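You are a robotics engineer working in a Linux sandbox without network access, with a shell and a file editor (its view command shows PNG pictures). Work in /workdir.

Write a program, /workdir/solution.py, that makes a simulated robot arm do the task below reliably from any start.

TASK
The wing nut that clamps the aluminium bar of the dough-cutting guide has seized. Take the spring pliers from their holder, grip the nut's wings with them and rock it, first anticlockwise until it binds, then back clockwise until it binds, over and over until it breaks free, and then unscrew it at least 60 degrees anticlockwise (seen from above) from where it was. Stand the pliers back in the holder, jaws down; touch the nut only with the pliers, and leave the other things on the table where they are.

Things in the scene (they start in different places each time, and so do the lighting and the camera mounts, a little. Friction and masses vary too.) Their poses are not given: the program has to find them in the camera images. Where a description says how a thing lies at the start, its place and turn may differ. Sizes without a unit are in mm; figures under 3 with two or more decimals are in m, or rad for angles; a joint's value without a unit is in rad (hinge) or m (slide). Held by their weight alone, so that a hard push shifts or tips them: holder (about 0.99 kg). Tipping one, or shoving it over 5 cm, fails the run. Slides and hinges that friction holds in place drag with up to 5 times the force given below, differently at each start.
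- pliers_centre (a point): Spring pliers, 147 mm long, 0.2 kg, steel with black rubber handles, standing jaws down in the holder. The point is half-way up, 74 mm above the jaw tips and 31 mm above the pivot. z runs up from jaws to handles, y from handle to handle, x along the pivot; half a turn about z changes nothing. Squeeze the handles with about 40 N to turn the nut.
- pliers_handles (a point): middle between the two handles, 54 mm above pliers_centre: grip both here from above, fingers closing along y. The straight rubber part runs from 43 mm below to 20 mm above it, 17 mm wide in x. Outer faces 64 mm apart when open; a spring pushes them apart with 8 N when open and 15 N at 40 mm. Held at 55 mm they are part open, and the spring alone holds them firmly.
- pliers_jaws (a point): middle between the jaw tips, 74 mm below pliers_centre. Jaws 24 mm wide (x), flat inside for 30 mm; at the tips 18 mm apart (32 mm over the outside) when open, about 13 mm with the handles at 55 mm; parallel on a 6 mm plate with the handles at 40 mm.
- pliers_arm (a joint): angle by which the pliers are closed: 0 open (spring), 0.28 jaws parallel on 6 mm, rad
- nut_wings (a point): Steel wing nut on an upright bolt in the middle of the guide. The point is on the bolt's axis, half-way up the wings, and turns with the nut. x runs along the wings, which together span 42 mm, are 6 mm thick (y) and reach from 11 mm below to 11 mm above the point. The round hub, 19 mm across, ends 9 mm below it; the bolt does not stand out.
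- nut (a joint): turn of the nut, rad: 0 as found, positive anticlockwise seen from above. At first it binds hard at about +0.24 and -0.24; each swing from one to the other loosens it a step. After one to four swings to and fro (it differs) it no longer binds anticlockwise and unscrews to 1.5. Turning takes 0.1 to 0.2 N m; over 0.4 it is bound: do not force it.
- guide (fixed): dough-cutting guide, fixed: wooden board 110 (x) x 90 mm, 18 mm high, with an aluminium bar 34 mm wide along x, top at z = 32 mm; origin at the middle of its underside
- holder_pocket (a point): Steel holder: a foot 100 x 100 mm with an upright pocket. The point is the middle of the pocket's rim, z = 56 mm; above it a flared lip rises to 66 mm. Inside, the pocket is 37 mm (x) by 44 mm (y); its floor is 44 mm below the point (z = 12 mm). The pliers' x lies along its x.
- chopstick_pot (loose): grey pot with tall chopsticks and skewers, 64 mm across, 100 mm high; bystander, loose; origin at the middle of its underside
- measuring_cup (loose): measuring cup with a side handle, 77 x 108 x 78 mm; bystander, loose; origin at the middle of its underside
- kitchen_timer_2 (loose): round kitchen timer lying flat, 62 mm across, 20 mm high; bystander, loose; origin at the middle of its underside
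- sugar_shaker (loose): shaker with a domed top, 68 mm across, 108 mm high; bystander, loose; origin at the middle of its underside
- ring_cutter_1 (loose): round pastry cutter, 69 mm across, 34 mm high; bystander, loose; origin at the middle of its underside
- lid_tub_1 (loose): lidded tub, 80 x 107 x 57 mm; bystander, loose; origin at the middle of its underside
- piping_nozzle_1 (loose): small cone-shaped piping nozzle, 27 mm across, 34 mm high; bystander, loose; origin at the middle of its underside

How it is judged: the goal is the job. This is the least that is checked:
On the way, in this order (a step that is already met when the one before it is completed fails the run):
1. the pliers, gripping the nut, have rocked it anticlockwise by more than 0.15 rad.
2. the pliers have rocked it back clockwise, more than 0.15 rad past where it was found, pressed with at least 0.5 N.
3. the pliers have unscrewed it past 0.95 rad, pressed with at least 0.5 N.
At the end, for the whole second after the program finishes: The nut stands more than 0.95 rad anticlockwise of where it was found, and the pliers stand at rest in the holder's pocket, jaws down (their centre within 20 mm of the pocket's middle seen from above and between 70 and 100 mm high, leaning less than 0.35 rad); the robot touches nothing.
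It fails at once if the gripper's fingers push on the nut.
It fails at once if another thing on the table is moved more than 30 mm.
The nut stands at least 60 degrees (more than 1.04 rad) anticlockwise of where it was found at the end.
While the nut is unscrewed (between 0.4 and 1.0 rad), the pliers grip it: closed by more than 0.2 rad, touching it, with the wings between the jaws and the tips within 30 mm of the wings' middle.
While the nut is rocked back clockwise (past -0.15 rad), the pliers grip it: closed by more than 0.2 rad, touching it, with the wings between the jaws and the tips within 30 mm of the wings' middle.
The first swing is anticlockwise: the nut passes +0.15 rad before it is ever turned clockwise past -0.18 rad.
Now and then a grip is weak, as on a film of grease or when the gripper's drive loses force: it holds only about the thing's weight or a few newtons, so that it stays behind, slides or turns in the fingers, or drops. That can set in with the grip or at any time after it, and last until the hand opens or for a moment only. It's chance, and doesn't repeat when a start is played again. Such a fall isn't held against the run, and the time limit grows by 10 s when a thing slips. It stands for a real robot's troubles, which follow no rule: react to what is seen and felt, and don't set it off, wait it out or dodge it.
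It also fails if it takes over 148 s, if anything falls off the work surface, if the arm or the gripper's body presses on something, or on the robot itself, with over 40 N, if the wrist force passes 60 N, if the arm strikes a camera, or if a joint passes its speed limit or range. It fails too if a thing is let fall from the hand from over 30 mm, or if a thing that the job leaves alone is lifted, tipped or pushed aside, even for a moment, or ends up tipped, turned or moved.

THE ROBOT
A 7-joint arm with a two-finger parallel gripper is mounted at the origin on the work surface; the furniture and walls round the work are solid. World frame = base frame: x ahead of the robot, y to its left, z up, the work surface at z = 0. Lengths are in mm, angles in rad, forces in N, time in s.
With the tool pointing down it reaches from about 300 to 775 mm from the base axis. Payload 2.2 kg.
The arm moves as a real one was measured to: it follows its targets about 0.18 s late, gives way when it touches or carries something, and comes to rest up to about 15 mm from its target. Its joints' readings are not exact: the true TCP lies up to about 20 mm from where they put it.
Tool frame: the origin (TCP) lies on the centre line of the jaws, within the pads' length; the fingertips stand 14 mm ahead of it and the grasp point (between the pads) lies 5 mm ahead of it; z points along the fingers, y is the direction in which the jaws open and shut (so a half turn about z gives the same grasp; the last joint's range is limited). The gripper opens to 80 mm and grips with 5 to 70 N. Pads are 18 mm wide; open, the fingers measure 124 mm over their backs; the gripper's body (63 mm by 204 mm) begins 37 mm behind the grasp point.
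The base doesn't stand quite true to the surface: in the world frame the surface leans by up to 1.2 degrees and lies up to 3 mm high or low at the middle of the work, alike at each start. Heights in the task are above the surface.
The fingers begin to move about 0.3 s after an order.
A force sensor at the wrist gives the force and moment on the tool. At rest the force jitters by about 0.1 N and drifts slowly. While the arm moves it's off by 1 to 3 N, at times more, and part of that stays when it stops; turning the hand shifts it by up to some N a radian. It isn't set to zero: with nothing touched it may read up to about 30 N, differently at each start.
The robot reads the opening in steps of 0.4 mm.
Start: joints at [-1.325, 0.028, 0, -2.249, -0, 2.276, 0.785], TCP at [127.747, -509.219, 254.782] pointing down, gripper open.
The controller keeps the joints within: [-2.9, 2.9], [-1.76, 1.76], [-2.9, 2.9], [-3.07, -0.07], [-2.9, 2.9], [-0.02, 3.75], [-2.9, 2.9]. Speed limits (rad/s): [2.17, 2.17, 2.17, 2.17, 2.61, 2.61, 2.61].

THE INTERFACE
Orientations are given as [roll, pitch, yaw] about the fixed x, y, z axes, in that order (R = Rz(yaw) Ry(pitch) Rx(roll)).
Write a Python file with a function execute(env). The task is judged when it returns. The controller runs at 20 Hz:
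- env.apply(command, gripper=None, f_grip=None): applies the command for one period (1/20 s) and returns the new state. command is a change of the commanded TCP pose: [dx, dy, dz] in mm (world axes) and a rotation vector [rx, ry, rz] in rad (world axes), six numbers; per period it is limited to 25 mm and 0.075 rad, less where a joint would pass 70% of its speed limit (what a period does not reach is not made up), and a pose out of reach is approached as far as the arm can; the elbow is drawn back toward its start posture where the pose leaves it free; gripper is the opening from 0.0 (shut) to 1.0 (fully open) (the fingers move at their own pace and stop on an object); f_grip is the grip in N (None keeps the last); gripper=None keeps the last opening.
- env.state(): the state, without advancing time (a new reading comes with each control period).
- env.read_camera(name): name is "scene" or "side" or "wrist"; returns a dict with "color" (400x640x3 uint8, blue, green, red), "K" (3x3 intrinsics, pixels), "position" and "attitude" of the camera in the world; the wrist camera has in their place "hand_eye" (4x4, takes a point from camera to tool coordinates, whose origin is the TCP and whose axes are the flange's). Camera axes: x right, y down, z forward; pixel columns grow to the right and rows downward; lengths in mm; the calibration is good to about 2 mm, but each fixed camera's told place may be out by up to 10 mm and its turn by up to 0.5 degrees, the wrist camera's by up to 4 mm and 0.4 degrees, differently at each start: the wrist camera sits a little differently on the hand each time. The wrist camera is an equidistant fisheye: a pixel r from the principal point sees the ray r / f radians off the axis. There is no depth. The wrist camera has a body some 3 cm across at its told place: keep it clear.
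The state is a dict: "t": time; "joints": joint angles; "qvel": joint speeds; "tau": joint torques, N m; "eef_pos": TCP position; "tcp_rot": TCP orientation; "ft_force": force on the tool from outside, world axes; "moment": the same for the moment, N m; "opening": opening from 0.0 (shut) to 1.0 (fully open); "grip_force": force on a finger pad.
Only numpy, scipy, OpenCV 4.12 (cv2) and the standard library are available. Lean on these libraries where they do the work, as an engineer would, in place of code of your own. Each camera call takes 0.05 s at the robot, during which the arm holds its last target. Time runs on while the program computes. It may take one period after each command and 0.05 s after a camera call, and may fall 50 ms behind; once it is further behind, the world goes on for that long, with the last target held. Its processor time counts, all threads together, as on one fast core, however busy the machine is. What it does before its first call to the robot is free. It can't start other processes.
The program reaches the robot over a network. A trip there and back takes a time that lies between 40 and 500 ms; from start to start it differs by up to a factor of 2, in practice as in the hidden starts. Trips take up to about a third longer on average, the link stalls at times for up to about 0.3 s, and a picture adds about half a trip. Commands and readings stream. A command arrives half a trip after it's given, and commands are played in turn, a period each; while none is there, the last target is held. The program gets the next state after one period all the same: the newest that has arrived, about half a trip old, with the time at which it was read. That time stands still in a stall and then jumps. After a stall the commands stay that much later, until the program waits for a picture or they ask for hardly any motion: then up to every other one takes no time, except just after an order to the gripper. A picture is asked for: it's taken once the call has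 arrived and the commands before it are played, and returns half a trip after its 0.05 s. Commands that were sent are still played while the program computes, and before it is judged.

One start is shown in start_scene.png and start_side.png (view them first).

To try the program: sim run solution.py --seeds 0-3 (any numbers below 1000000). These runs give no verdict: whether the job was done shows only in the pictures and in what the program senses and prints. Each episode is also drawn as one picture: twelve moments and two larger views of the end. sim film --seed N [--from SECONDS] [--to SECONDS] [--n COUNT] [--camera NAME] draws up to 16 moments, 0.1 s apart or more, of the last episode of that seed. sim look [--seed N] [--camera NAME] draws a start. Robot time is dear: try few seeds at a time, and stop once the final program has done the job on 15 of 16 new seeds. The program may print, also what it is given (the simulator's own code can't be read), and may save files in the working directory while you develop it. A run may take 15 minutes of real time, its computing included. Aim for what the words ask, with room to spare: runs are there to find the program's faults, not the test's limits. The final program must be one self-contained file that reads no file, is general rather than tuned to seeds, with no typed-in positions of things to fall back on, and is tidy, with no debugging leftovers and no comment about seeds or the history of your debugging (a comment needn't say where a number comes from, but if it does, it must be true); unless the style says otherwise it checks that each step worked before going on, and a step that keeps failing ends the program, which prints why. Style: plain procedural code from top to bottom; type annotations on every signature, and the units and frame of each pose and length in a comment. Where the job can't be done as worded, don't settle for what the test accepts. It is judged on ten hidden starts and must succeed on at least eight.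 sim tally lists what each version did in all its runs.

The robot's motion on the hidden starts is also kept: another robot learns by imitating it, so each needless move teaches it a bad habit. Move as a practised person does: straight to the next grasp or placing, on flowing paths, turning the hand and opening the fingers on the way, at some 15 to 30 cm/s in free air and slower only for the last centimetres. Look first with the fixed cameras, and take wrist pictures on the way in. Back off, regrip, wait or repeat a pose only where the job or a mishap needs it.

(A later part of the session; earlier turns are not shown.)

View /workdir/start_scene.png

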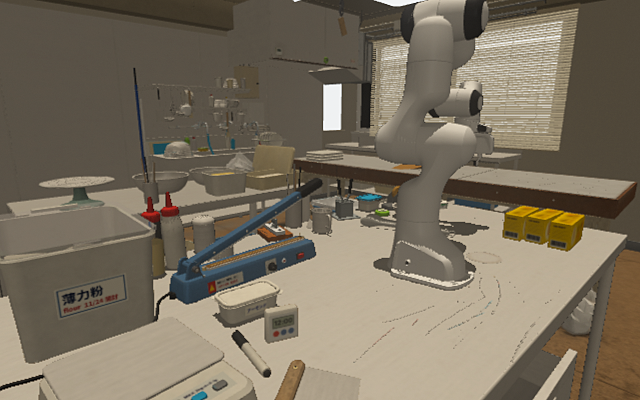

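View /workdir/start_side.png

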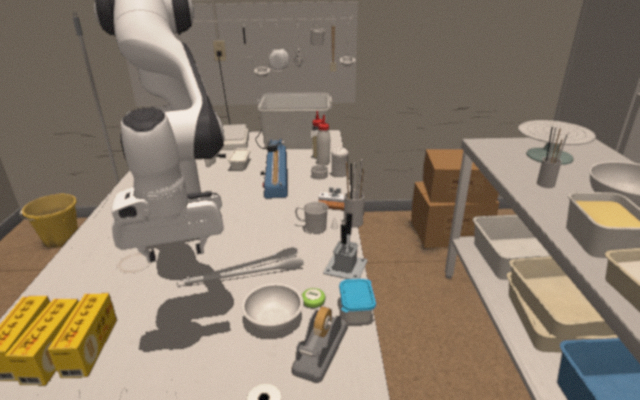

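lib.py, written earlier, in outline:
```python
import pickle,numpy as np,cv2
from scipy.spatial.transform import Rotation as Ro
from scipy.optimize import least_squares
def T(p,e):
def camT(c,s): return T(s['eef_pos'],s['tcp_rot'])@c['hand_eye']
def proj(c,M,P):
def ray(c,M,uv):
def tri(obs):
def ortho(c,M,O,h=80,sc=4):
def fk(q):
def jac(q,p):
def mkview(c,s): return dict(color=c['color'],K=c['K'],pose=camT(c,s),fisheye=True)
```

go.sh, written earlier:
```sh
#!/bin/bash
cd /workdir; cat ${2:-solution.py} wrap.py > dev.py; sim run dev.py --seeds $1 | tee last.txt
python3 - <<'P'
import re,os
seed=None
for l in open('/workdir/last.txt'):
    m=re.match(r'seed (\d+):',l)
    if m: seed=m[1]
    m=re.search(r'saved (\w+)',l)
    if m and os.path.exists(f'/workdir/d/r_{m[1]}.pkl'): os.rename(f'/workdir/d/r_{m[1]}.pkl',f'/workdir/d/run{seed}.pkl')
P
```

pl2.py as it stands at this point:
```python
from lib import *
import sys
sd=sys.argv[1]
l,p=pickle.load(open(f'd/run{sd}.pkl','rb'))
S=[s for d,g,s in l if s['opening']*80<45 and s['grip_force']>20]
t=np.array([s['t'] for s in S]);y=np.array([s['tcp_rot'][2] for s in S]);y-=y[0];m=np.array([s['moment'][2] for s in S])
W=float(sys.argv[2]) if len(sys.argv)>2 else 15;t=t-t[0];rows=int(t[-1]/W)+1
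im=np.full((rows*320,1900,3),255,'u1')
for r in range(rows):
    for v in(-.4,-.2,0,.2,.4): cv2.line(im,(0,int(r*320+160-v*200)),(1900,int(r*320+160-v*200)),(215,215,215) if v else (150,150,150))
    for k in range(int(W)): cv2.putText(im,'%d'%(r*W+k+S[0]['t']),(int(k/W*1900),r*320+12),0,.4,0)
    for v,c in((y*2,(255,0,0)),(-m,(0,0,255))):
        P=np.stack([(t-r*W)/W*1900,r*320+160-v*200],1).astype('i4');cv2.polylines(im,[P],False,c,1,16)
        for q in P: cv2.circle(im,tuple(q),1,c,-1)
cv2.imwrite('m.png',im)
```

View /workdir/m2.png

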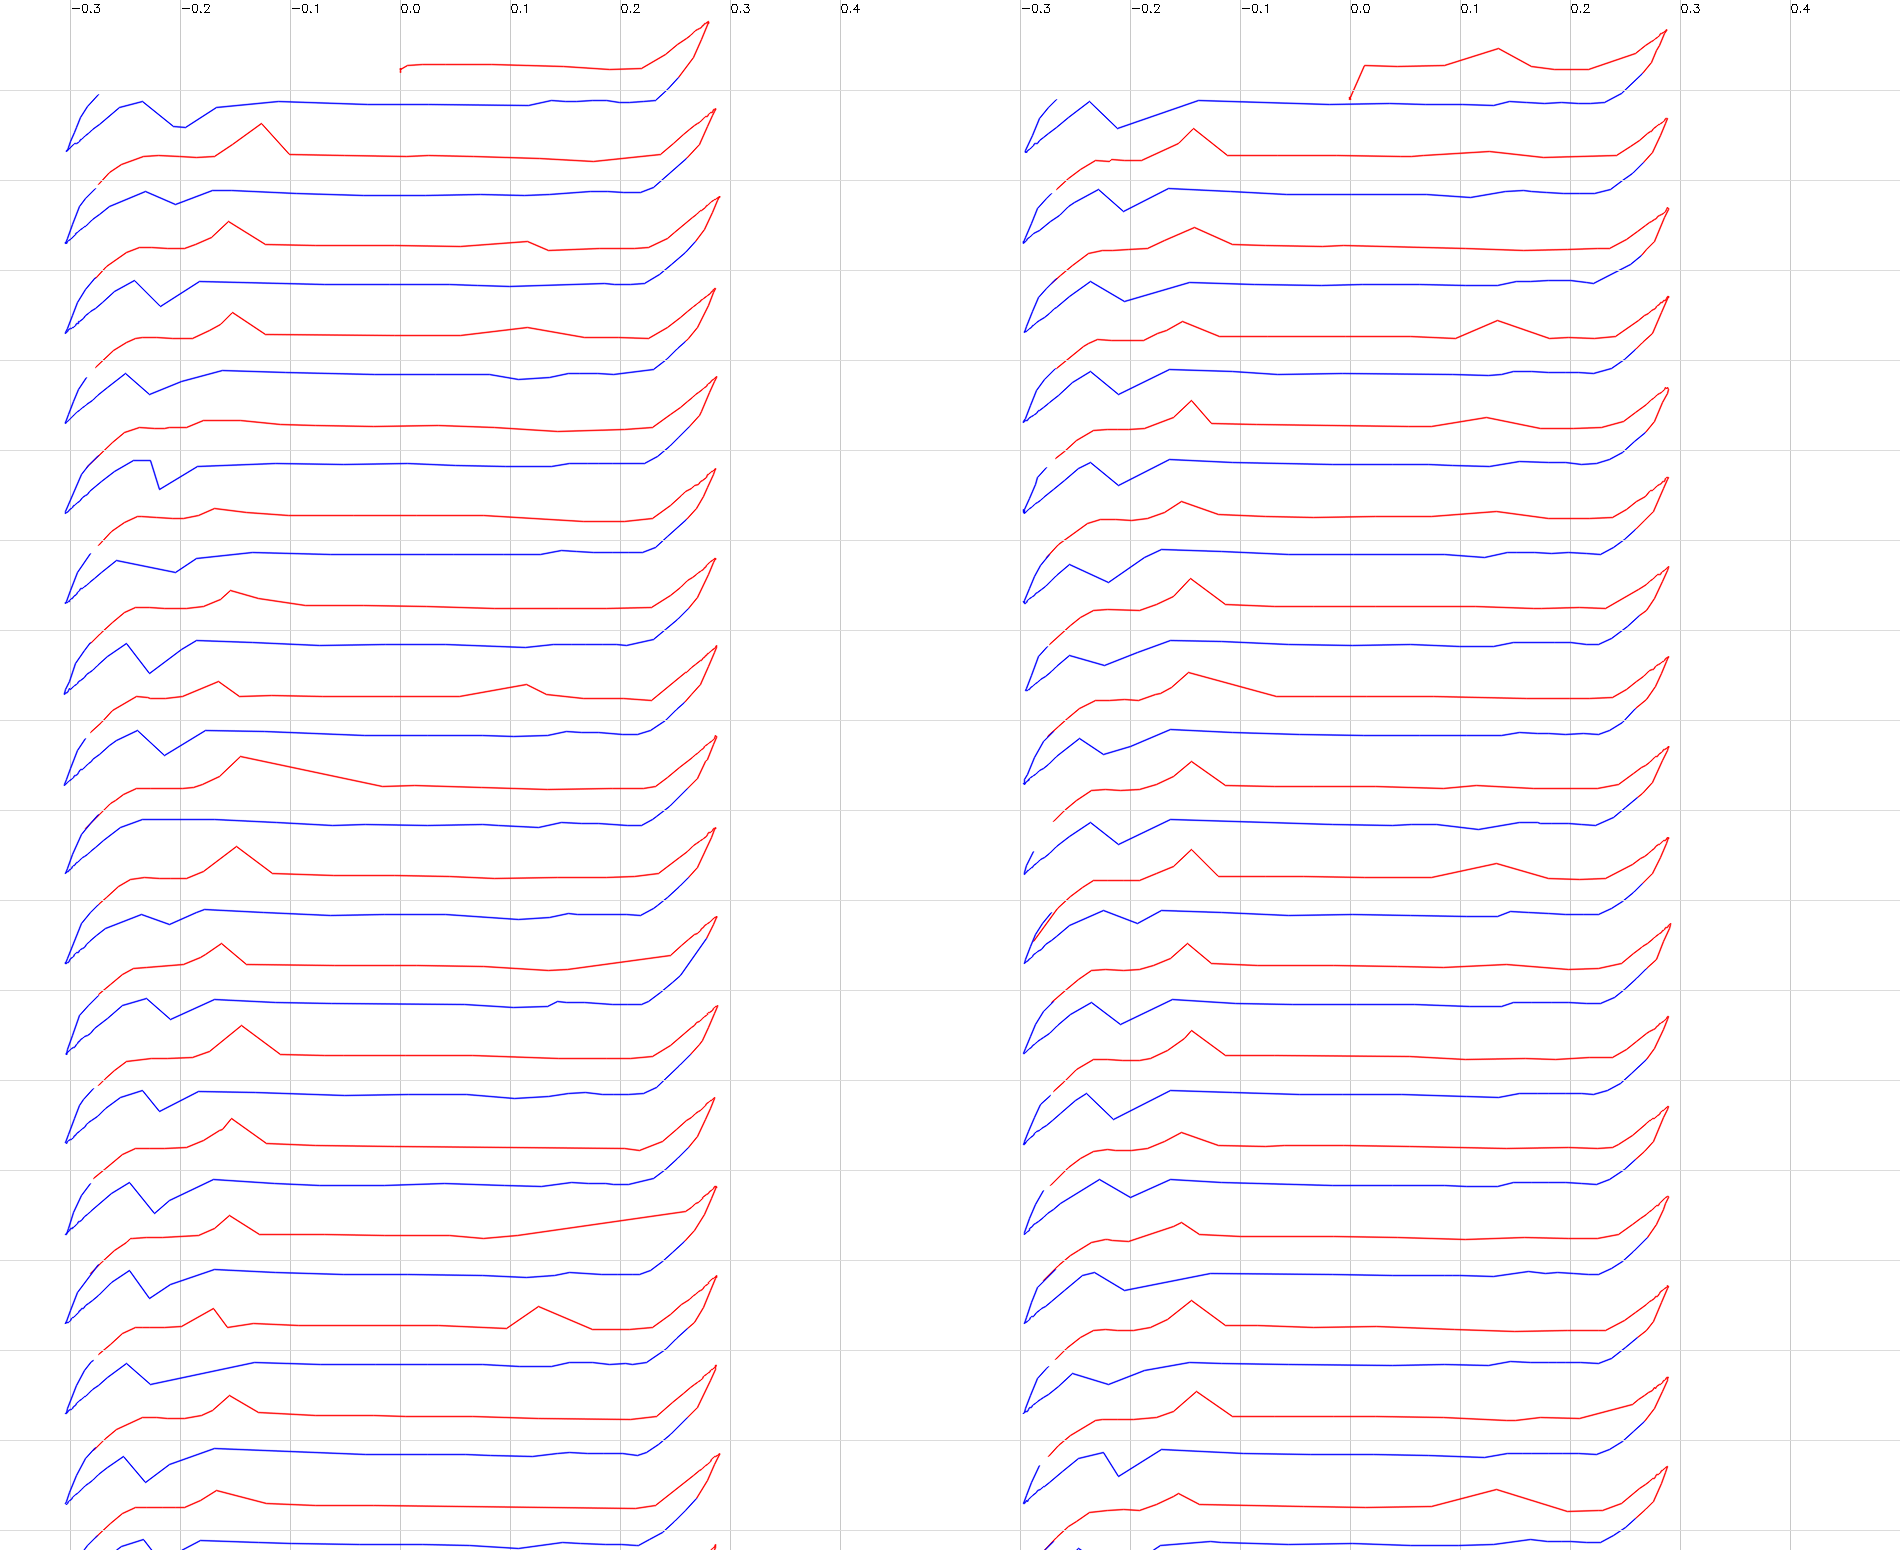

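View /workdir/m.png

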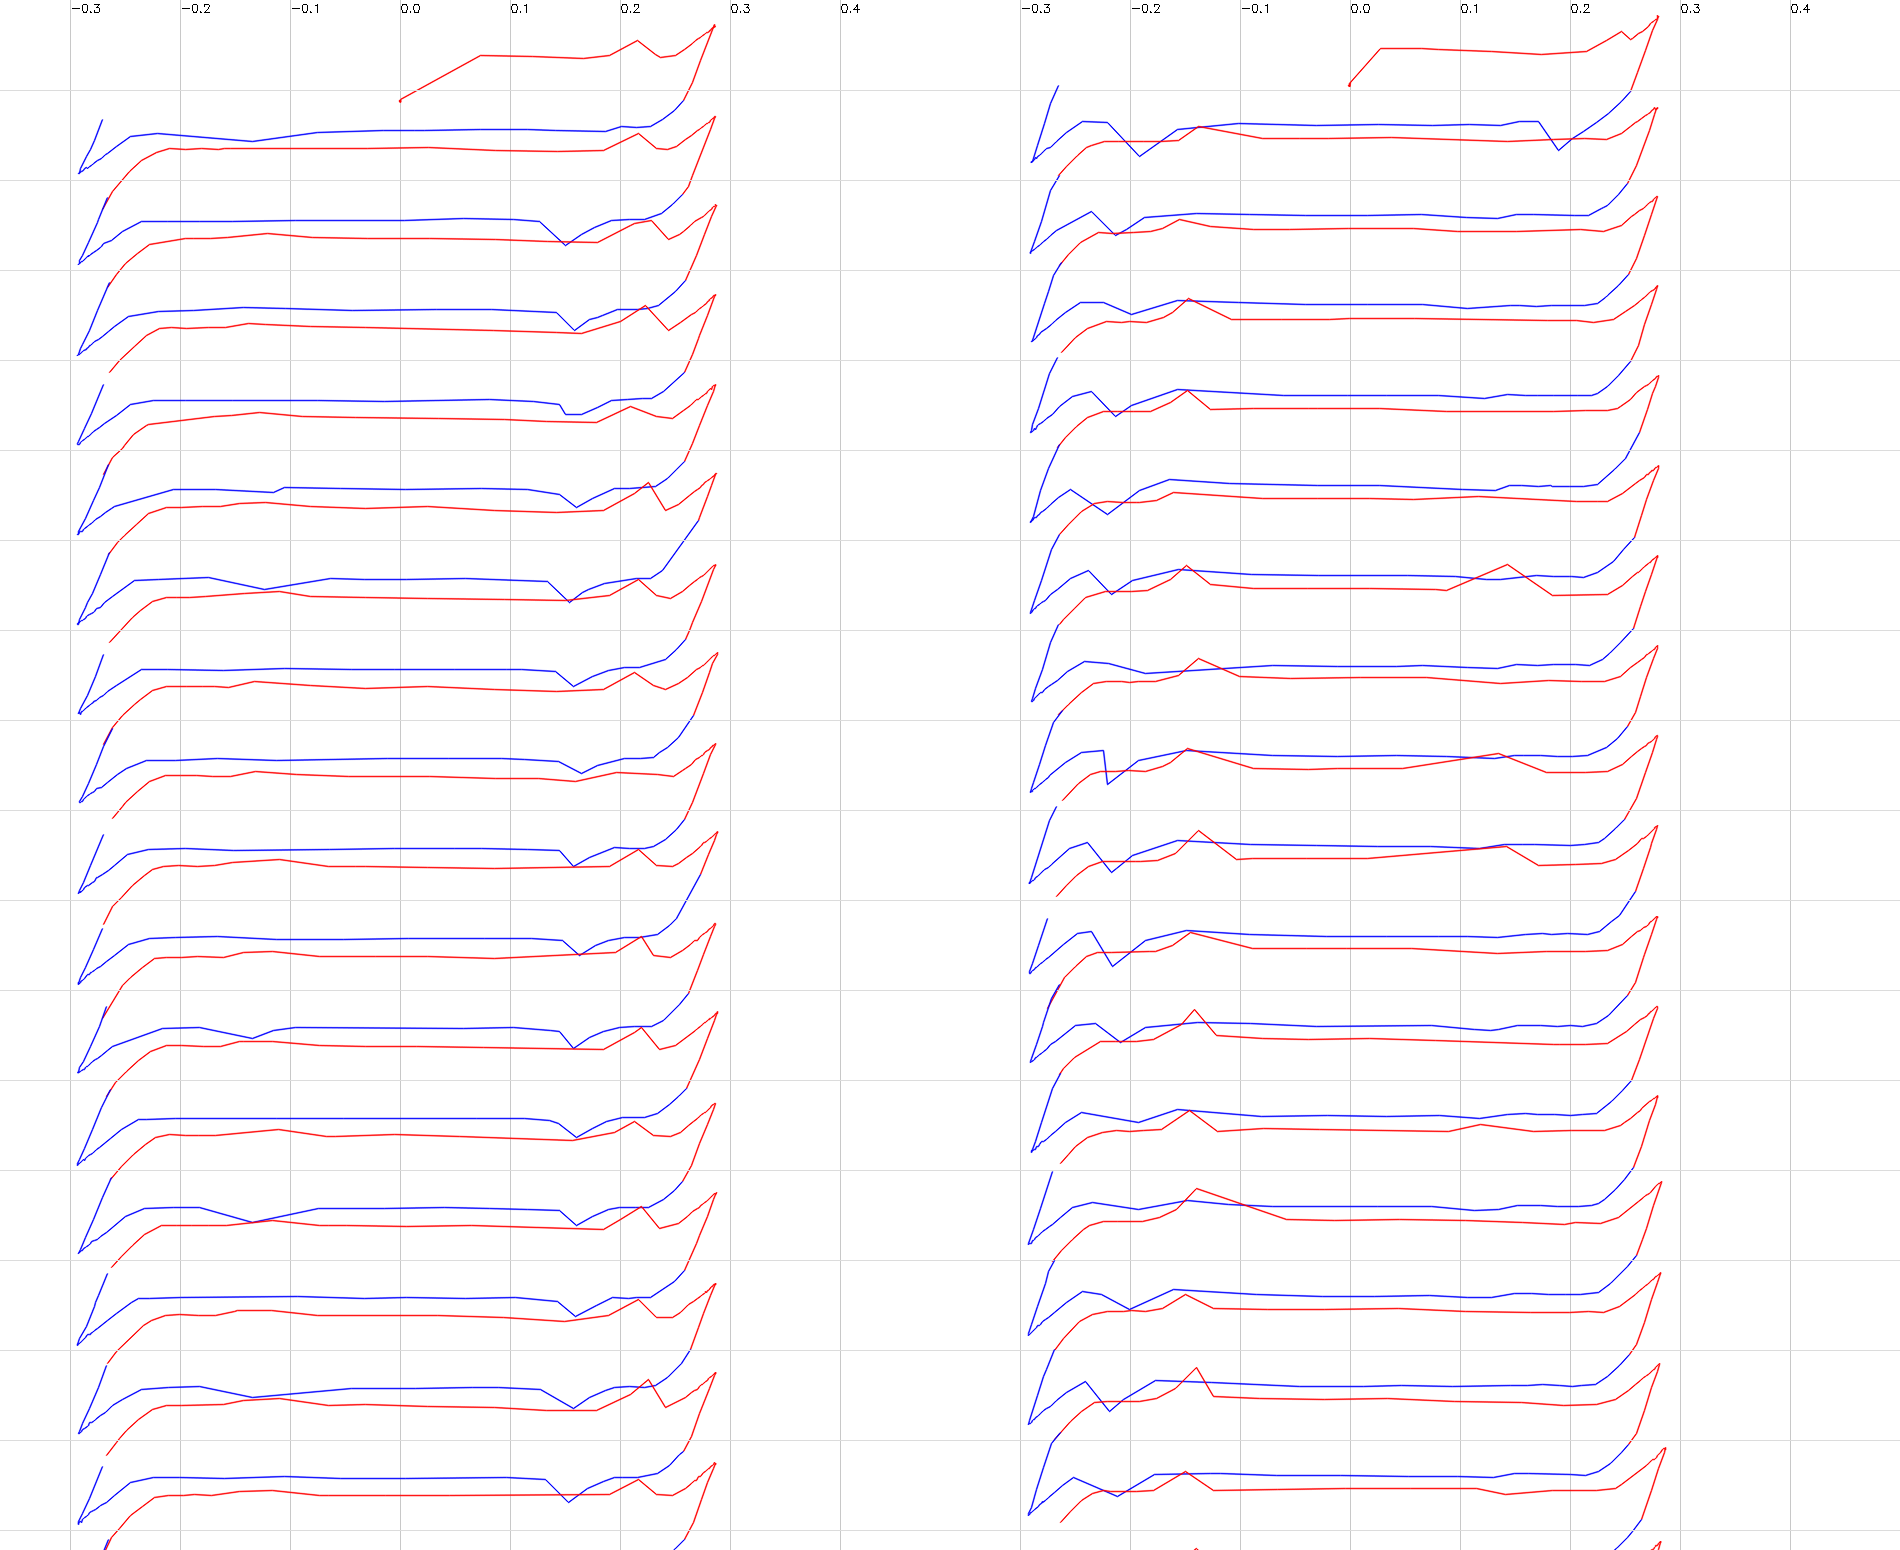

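```bash
cd /workdir; for s in 0 1 2 3; do cp d/run$s.pkl d/runB$s.pkl; done; cat > pl3.py <<'E'
from lib import *
import sys
ims=[]
for sd in sys.argv[1:]:
    l,p=pickle.load(open(f'd/run{sd}.pkl','rb'))
    S=[s for d,g,s in l if s['opening']*80<45 and s['grip_force']>20]
    y=np.array([s['tcp_rot'][2] for s in S]);y-=(y.max()+y.min())/2;m=np.array([s['moment'][2] for s in S]);w=np.array([-s['qvel'][6] for s in S])
    im=np.full((760,950,3),255,'u1');X=lambda a:int(475+a*1500);Y=lambda v:int(380+v*430)
    for a in np.arange(-.3,.31,.05): cv2.line(im,(X(a),0),(X(a),760),(220,220,220));cv2.putText(im,'%.2f'%a,(X(a),12),0,.4,0)
    for v in np.arange(-.8,.81,.2): cv2.line(im,(0,Y(v)),(950,Y(v)),(220,220,220))
    for a,b,c in zip(y,m,w):
        cv2.circle(im,(X(a),Y(b)),2,(0,0,255) if c>0 else (255,0,0),-1);cv2.circle(im,(X(a),Y(-c*.1)),1,(0,150,0),-1)
    ims.append(im)
cv2.imwrite('m.png',np.vstack([np.hstack(ims[:2]),np.hstack(ims[2:])]))
E
python3 pl3.py B0 B1 B2 B3
```

View /workdir/m.png

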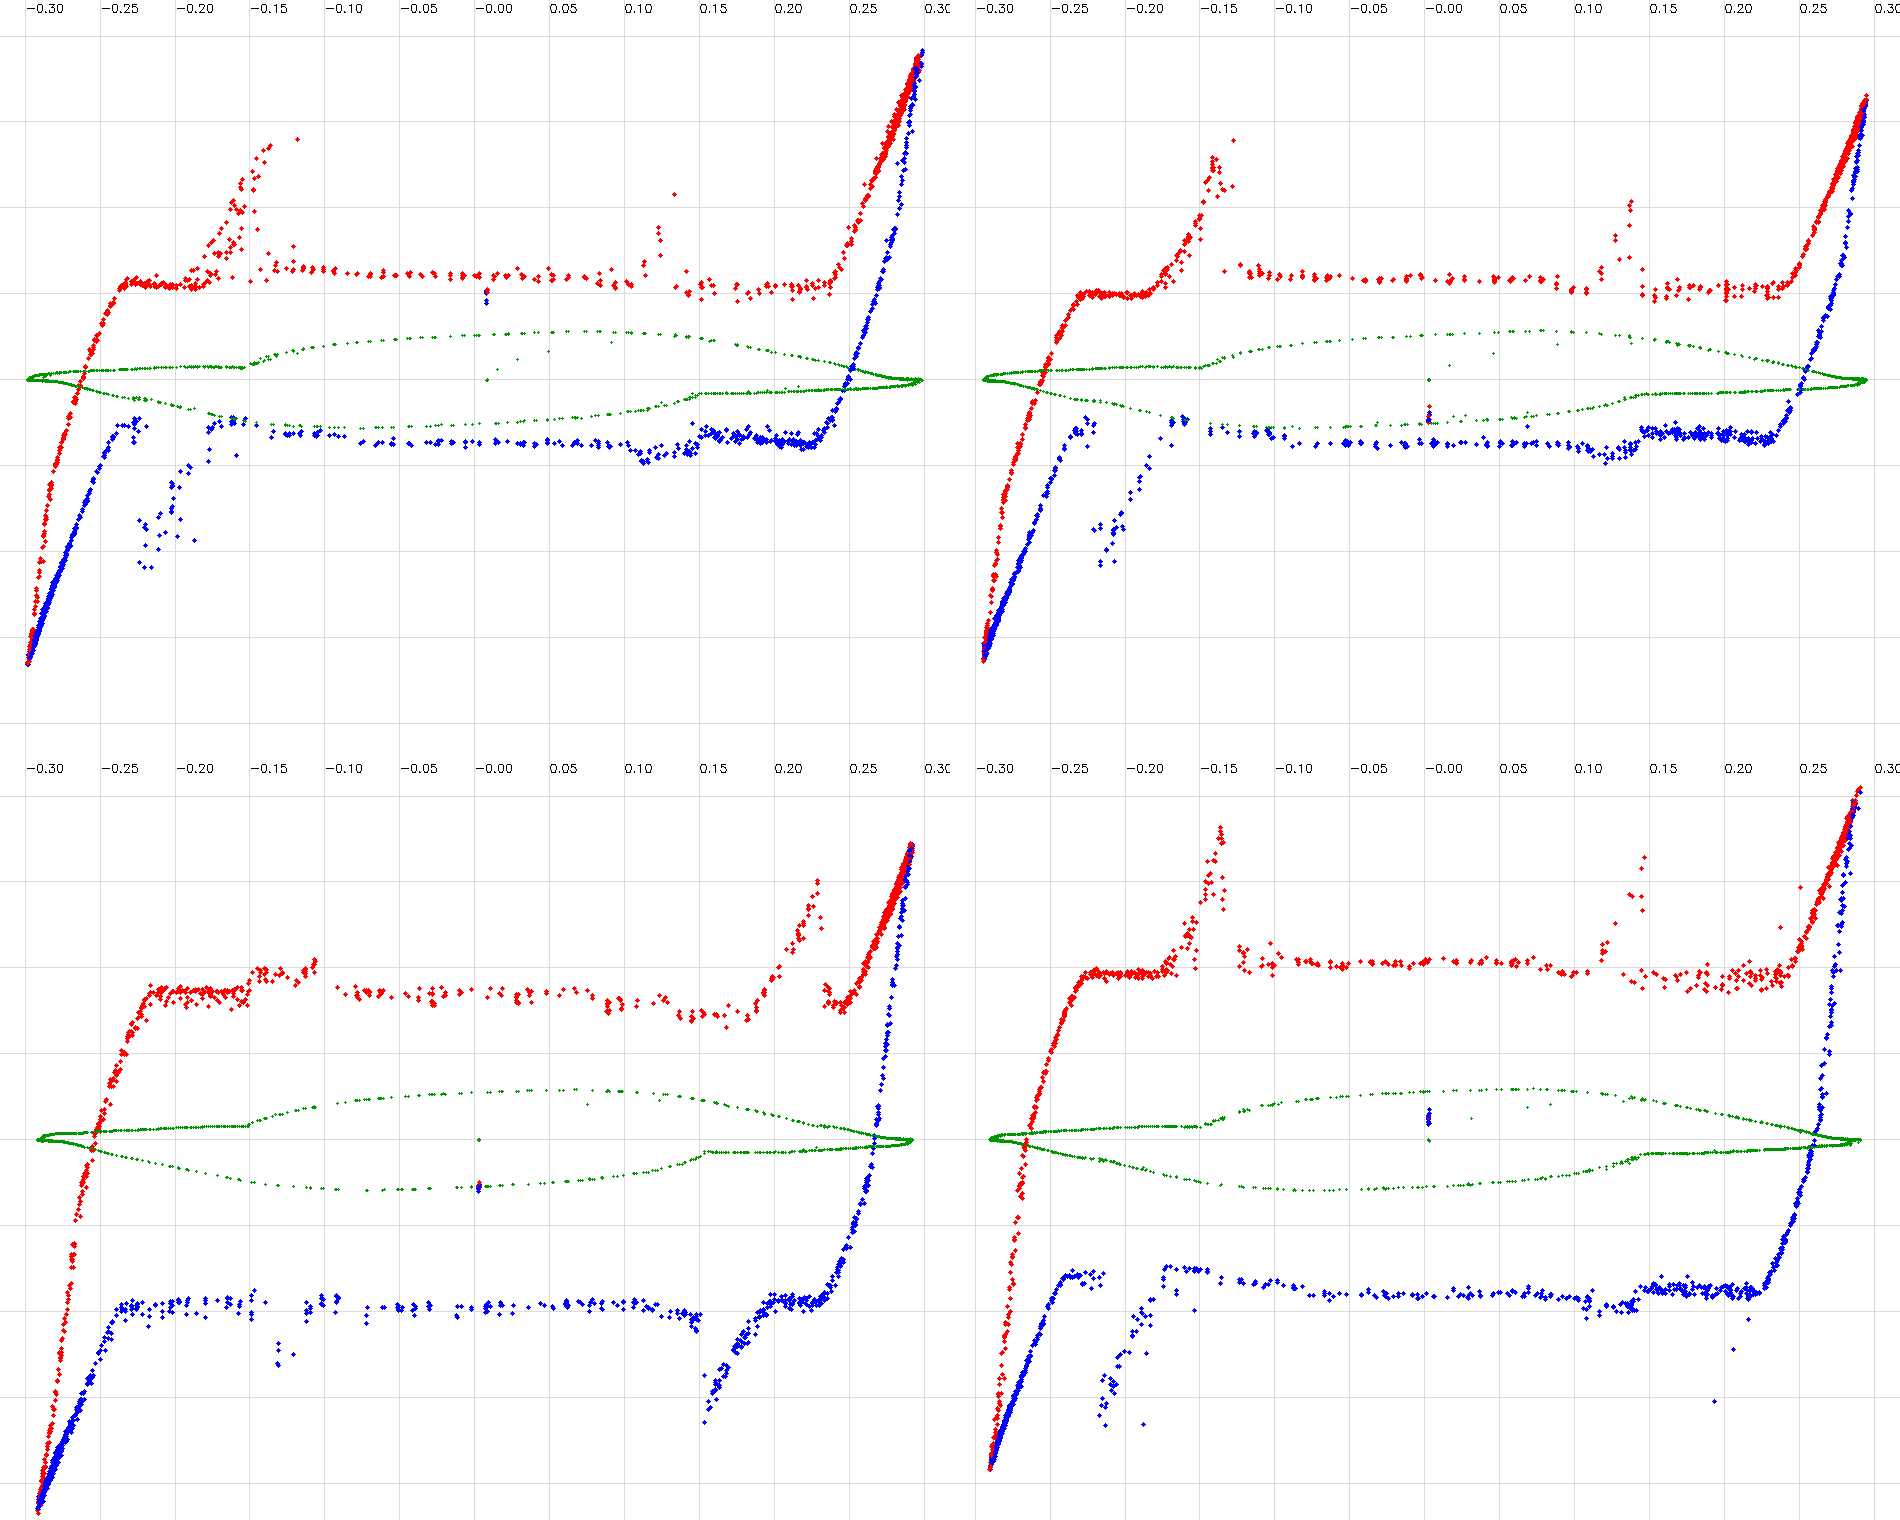

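```bash
cd /workdir; cat > mkexp.py <<'E'
import sys
s=open('work.py').read()
a=s.index('def swing(arm');b=s.index('    print("free"')
new='''def swing(arm, nut, straight, unloaded, way):
    angle = difference(arm.aim, straight)[5];run=[]
    while way * angle < AMP:
        speed = V[0] if way * angle < -0.05 else V[1] if way*angle<V[3] else V[2]
        angle = way * min(way * angle + speed * PERIOD, AMP)
        turn_to(arm, nut, straight, angle)
    for _ in range(DWELL if way<0 else 19): turn_to(arm, nut, straight, angle)
    return way * (unloaded - arm.state["moment"][2])

def loosen_nut(arm, nut, unloaded):
    straight = nut.guide @ pose(rotvec=[0, 0, -nut.angle]) @ np.linalg.inv(nut.guide) @ arm.aim
    arm.trim = arm.trim * [1, 1, 1, 1, 1, 0]
    m=[]
    for n in range(CAP):
        m.append(swing(arm, nut, straight, unloaded, 1))
        if m[-1]<m[0]-.15: raise Failure(f"FREE after {n} {np.round(m,2)}")
        swing(arm, nut, straight, unloaded, -1)
    raise Failure(f"STUCK {np.round(m,2)}")
'''
open('e1.py','w').write(s[:a]+sys.argv[1]+'\n'+new+s[b:])
E
python3 mkexp.py 'V=(1.45,1.45,.3,.13);AMP=.32;DWELL=6;CAP=11'; ./go.sh 0,2 e1.py | grep -E "seed|stopped|Trace|Err"; python3 pl.py 0 2; cp m.png m2.png; cp d/run0.pkl d/runC0.pkl; cp d/run2.pkl d/runC2.pkl
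python3 mkexp.py 'V=(.55,.55,.55,.13);AMP=.32;DWELL=6;CAP=11'; ./go.sh 0,2 e1.py | grep -E "seed|stopped|Trace|Err"; python3 pl.py 0 2;cp d/run0.pkl d/runD0.pkl; cp d/run2.pkl d/runD2.pkl
```

View /workdir/m2.png

View /workdir/m.png

```text
seed 0: ran (53.68 s, 0.44 s of it while the program computed)
    stopped: STUCK [0.49 0.43 0.42 1.06 0.98 1.09 1.07 1.08 1.08 1.08 1.08]
seed 2: ran (53.34 s, 0.48 s of it while the program computed)
    stopped: STUCK [0.45 0.47 0.44 0.46 0.36 0.35 0.35 0.34 0.35 0.34 0.35]
seed 0 drawn, picture: /workdir/pics/film_13_0.png
seed 2 drawn, picture: /workdir/pics/film_13_2.png
seed 0: ran (56.83 s, 0.47 s of it while the program computed)
    stopped: FREE after 9 [0.5  0.37 0.39 0.39 0.37 0.4  0.42 0.39 0.41 0.35]
seed 2: ran (27.3 s, 0.5 s of it while the program computed)
    stopped: FREE after 1 [0.48 0.32]
seed 0 drawn, picture: /workdir/pics/film_15_0.png
seed 2 drawn, picture: /workdir/pics/film_15_2.png
```

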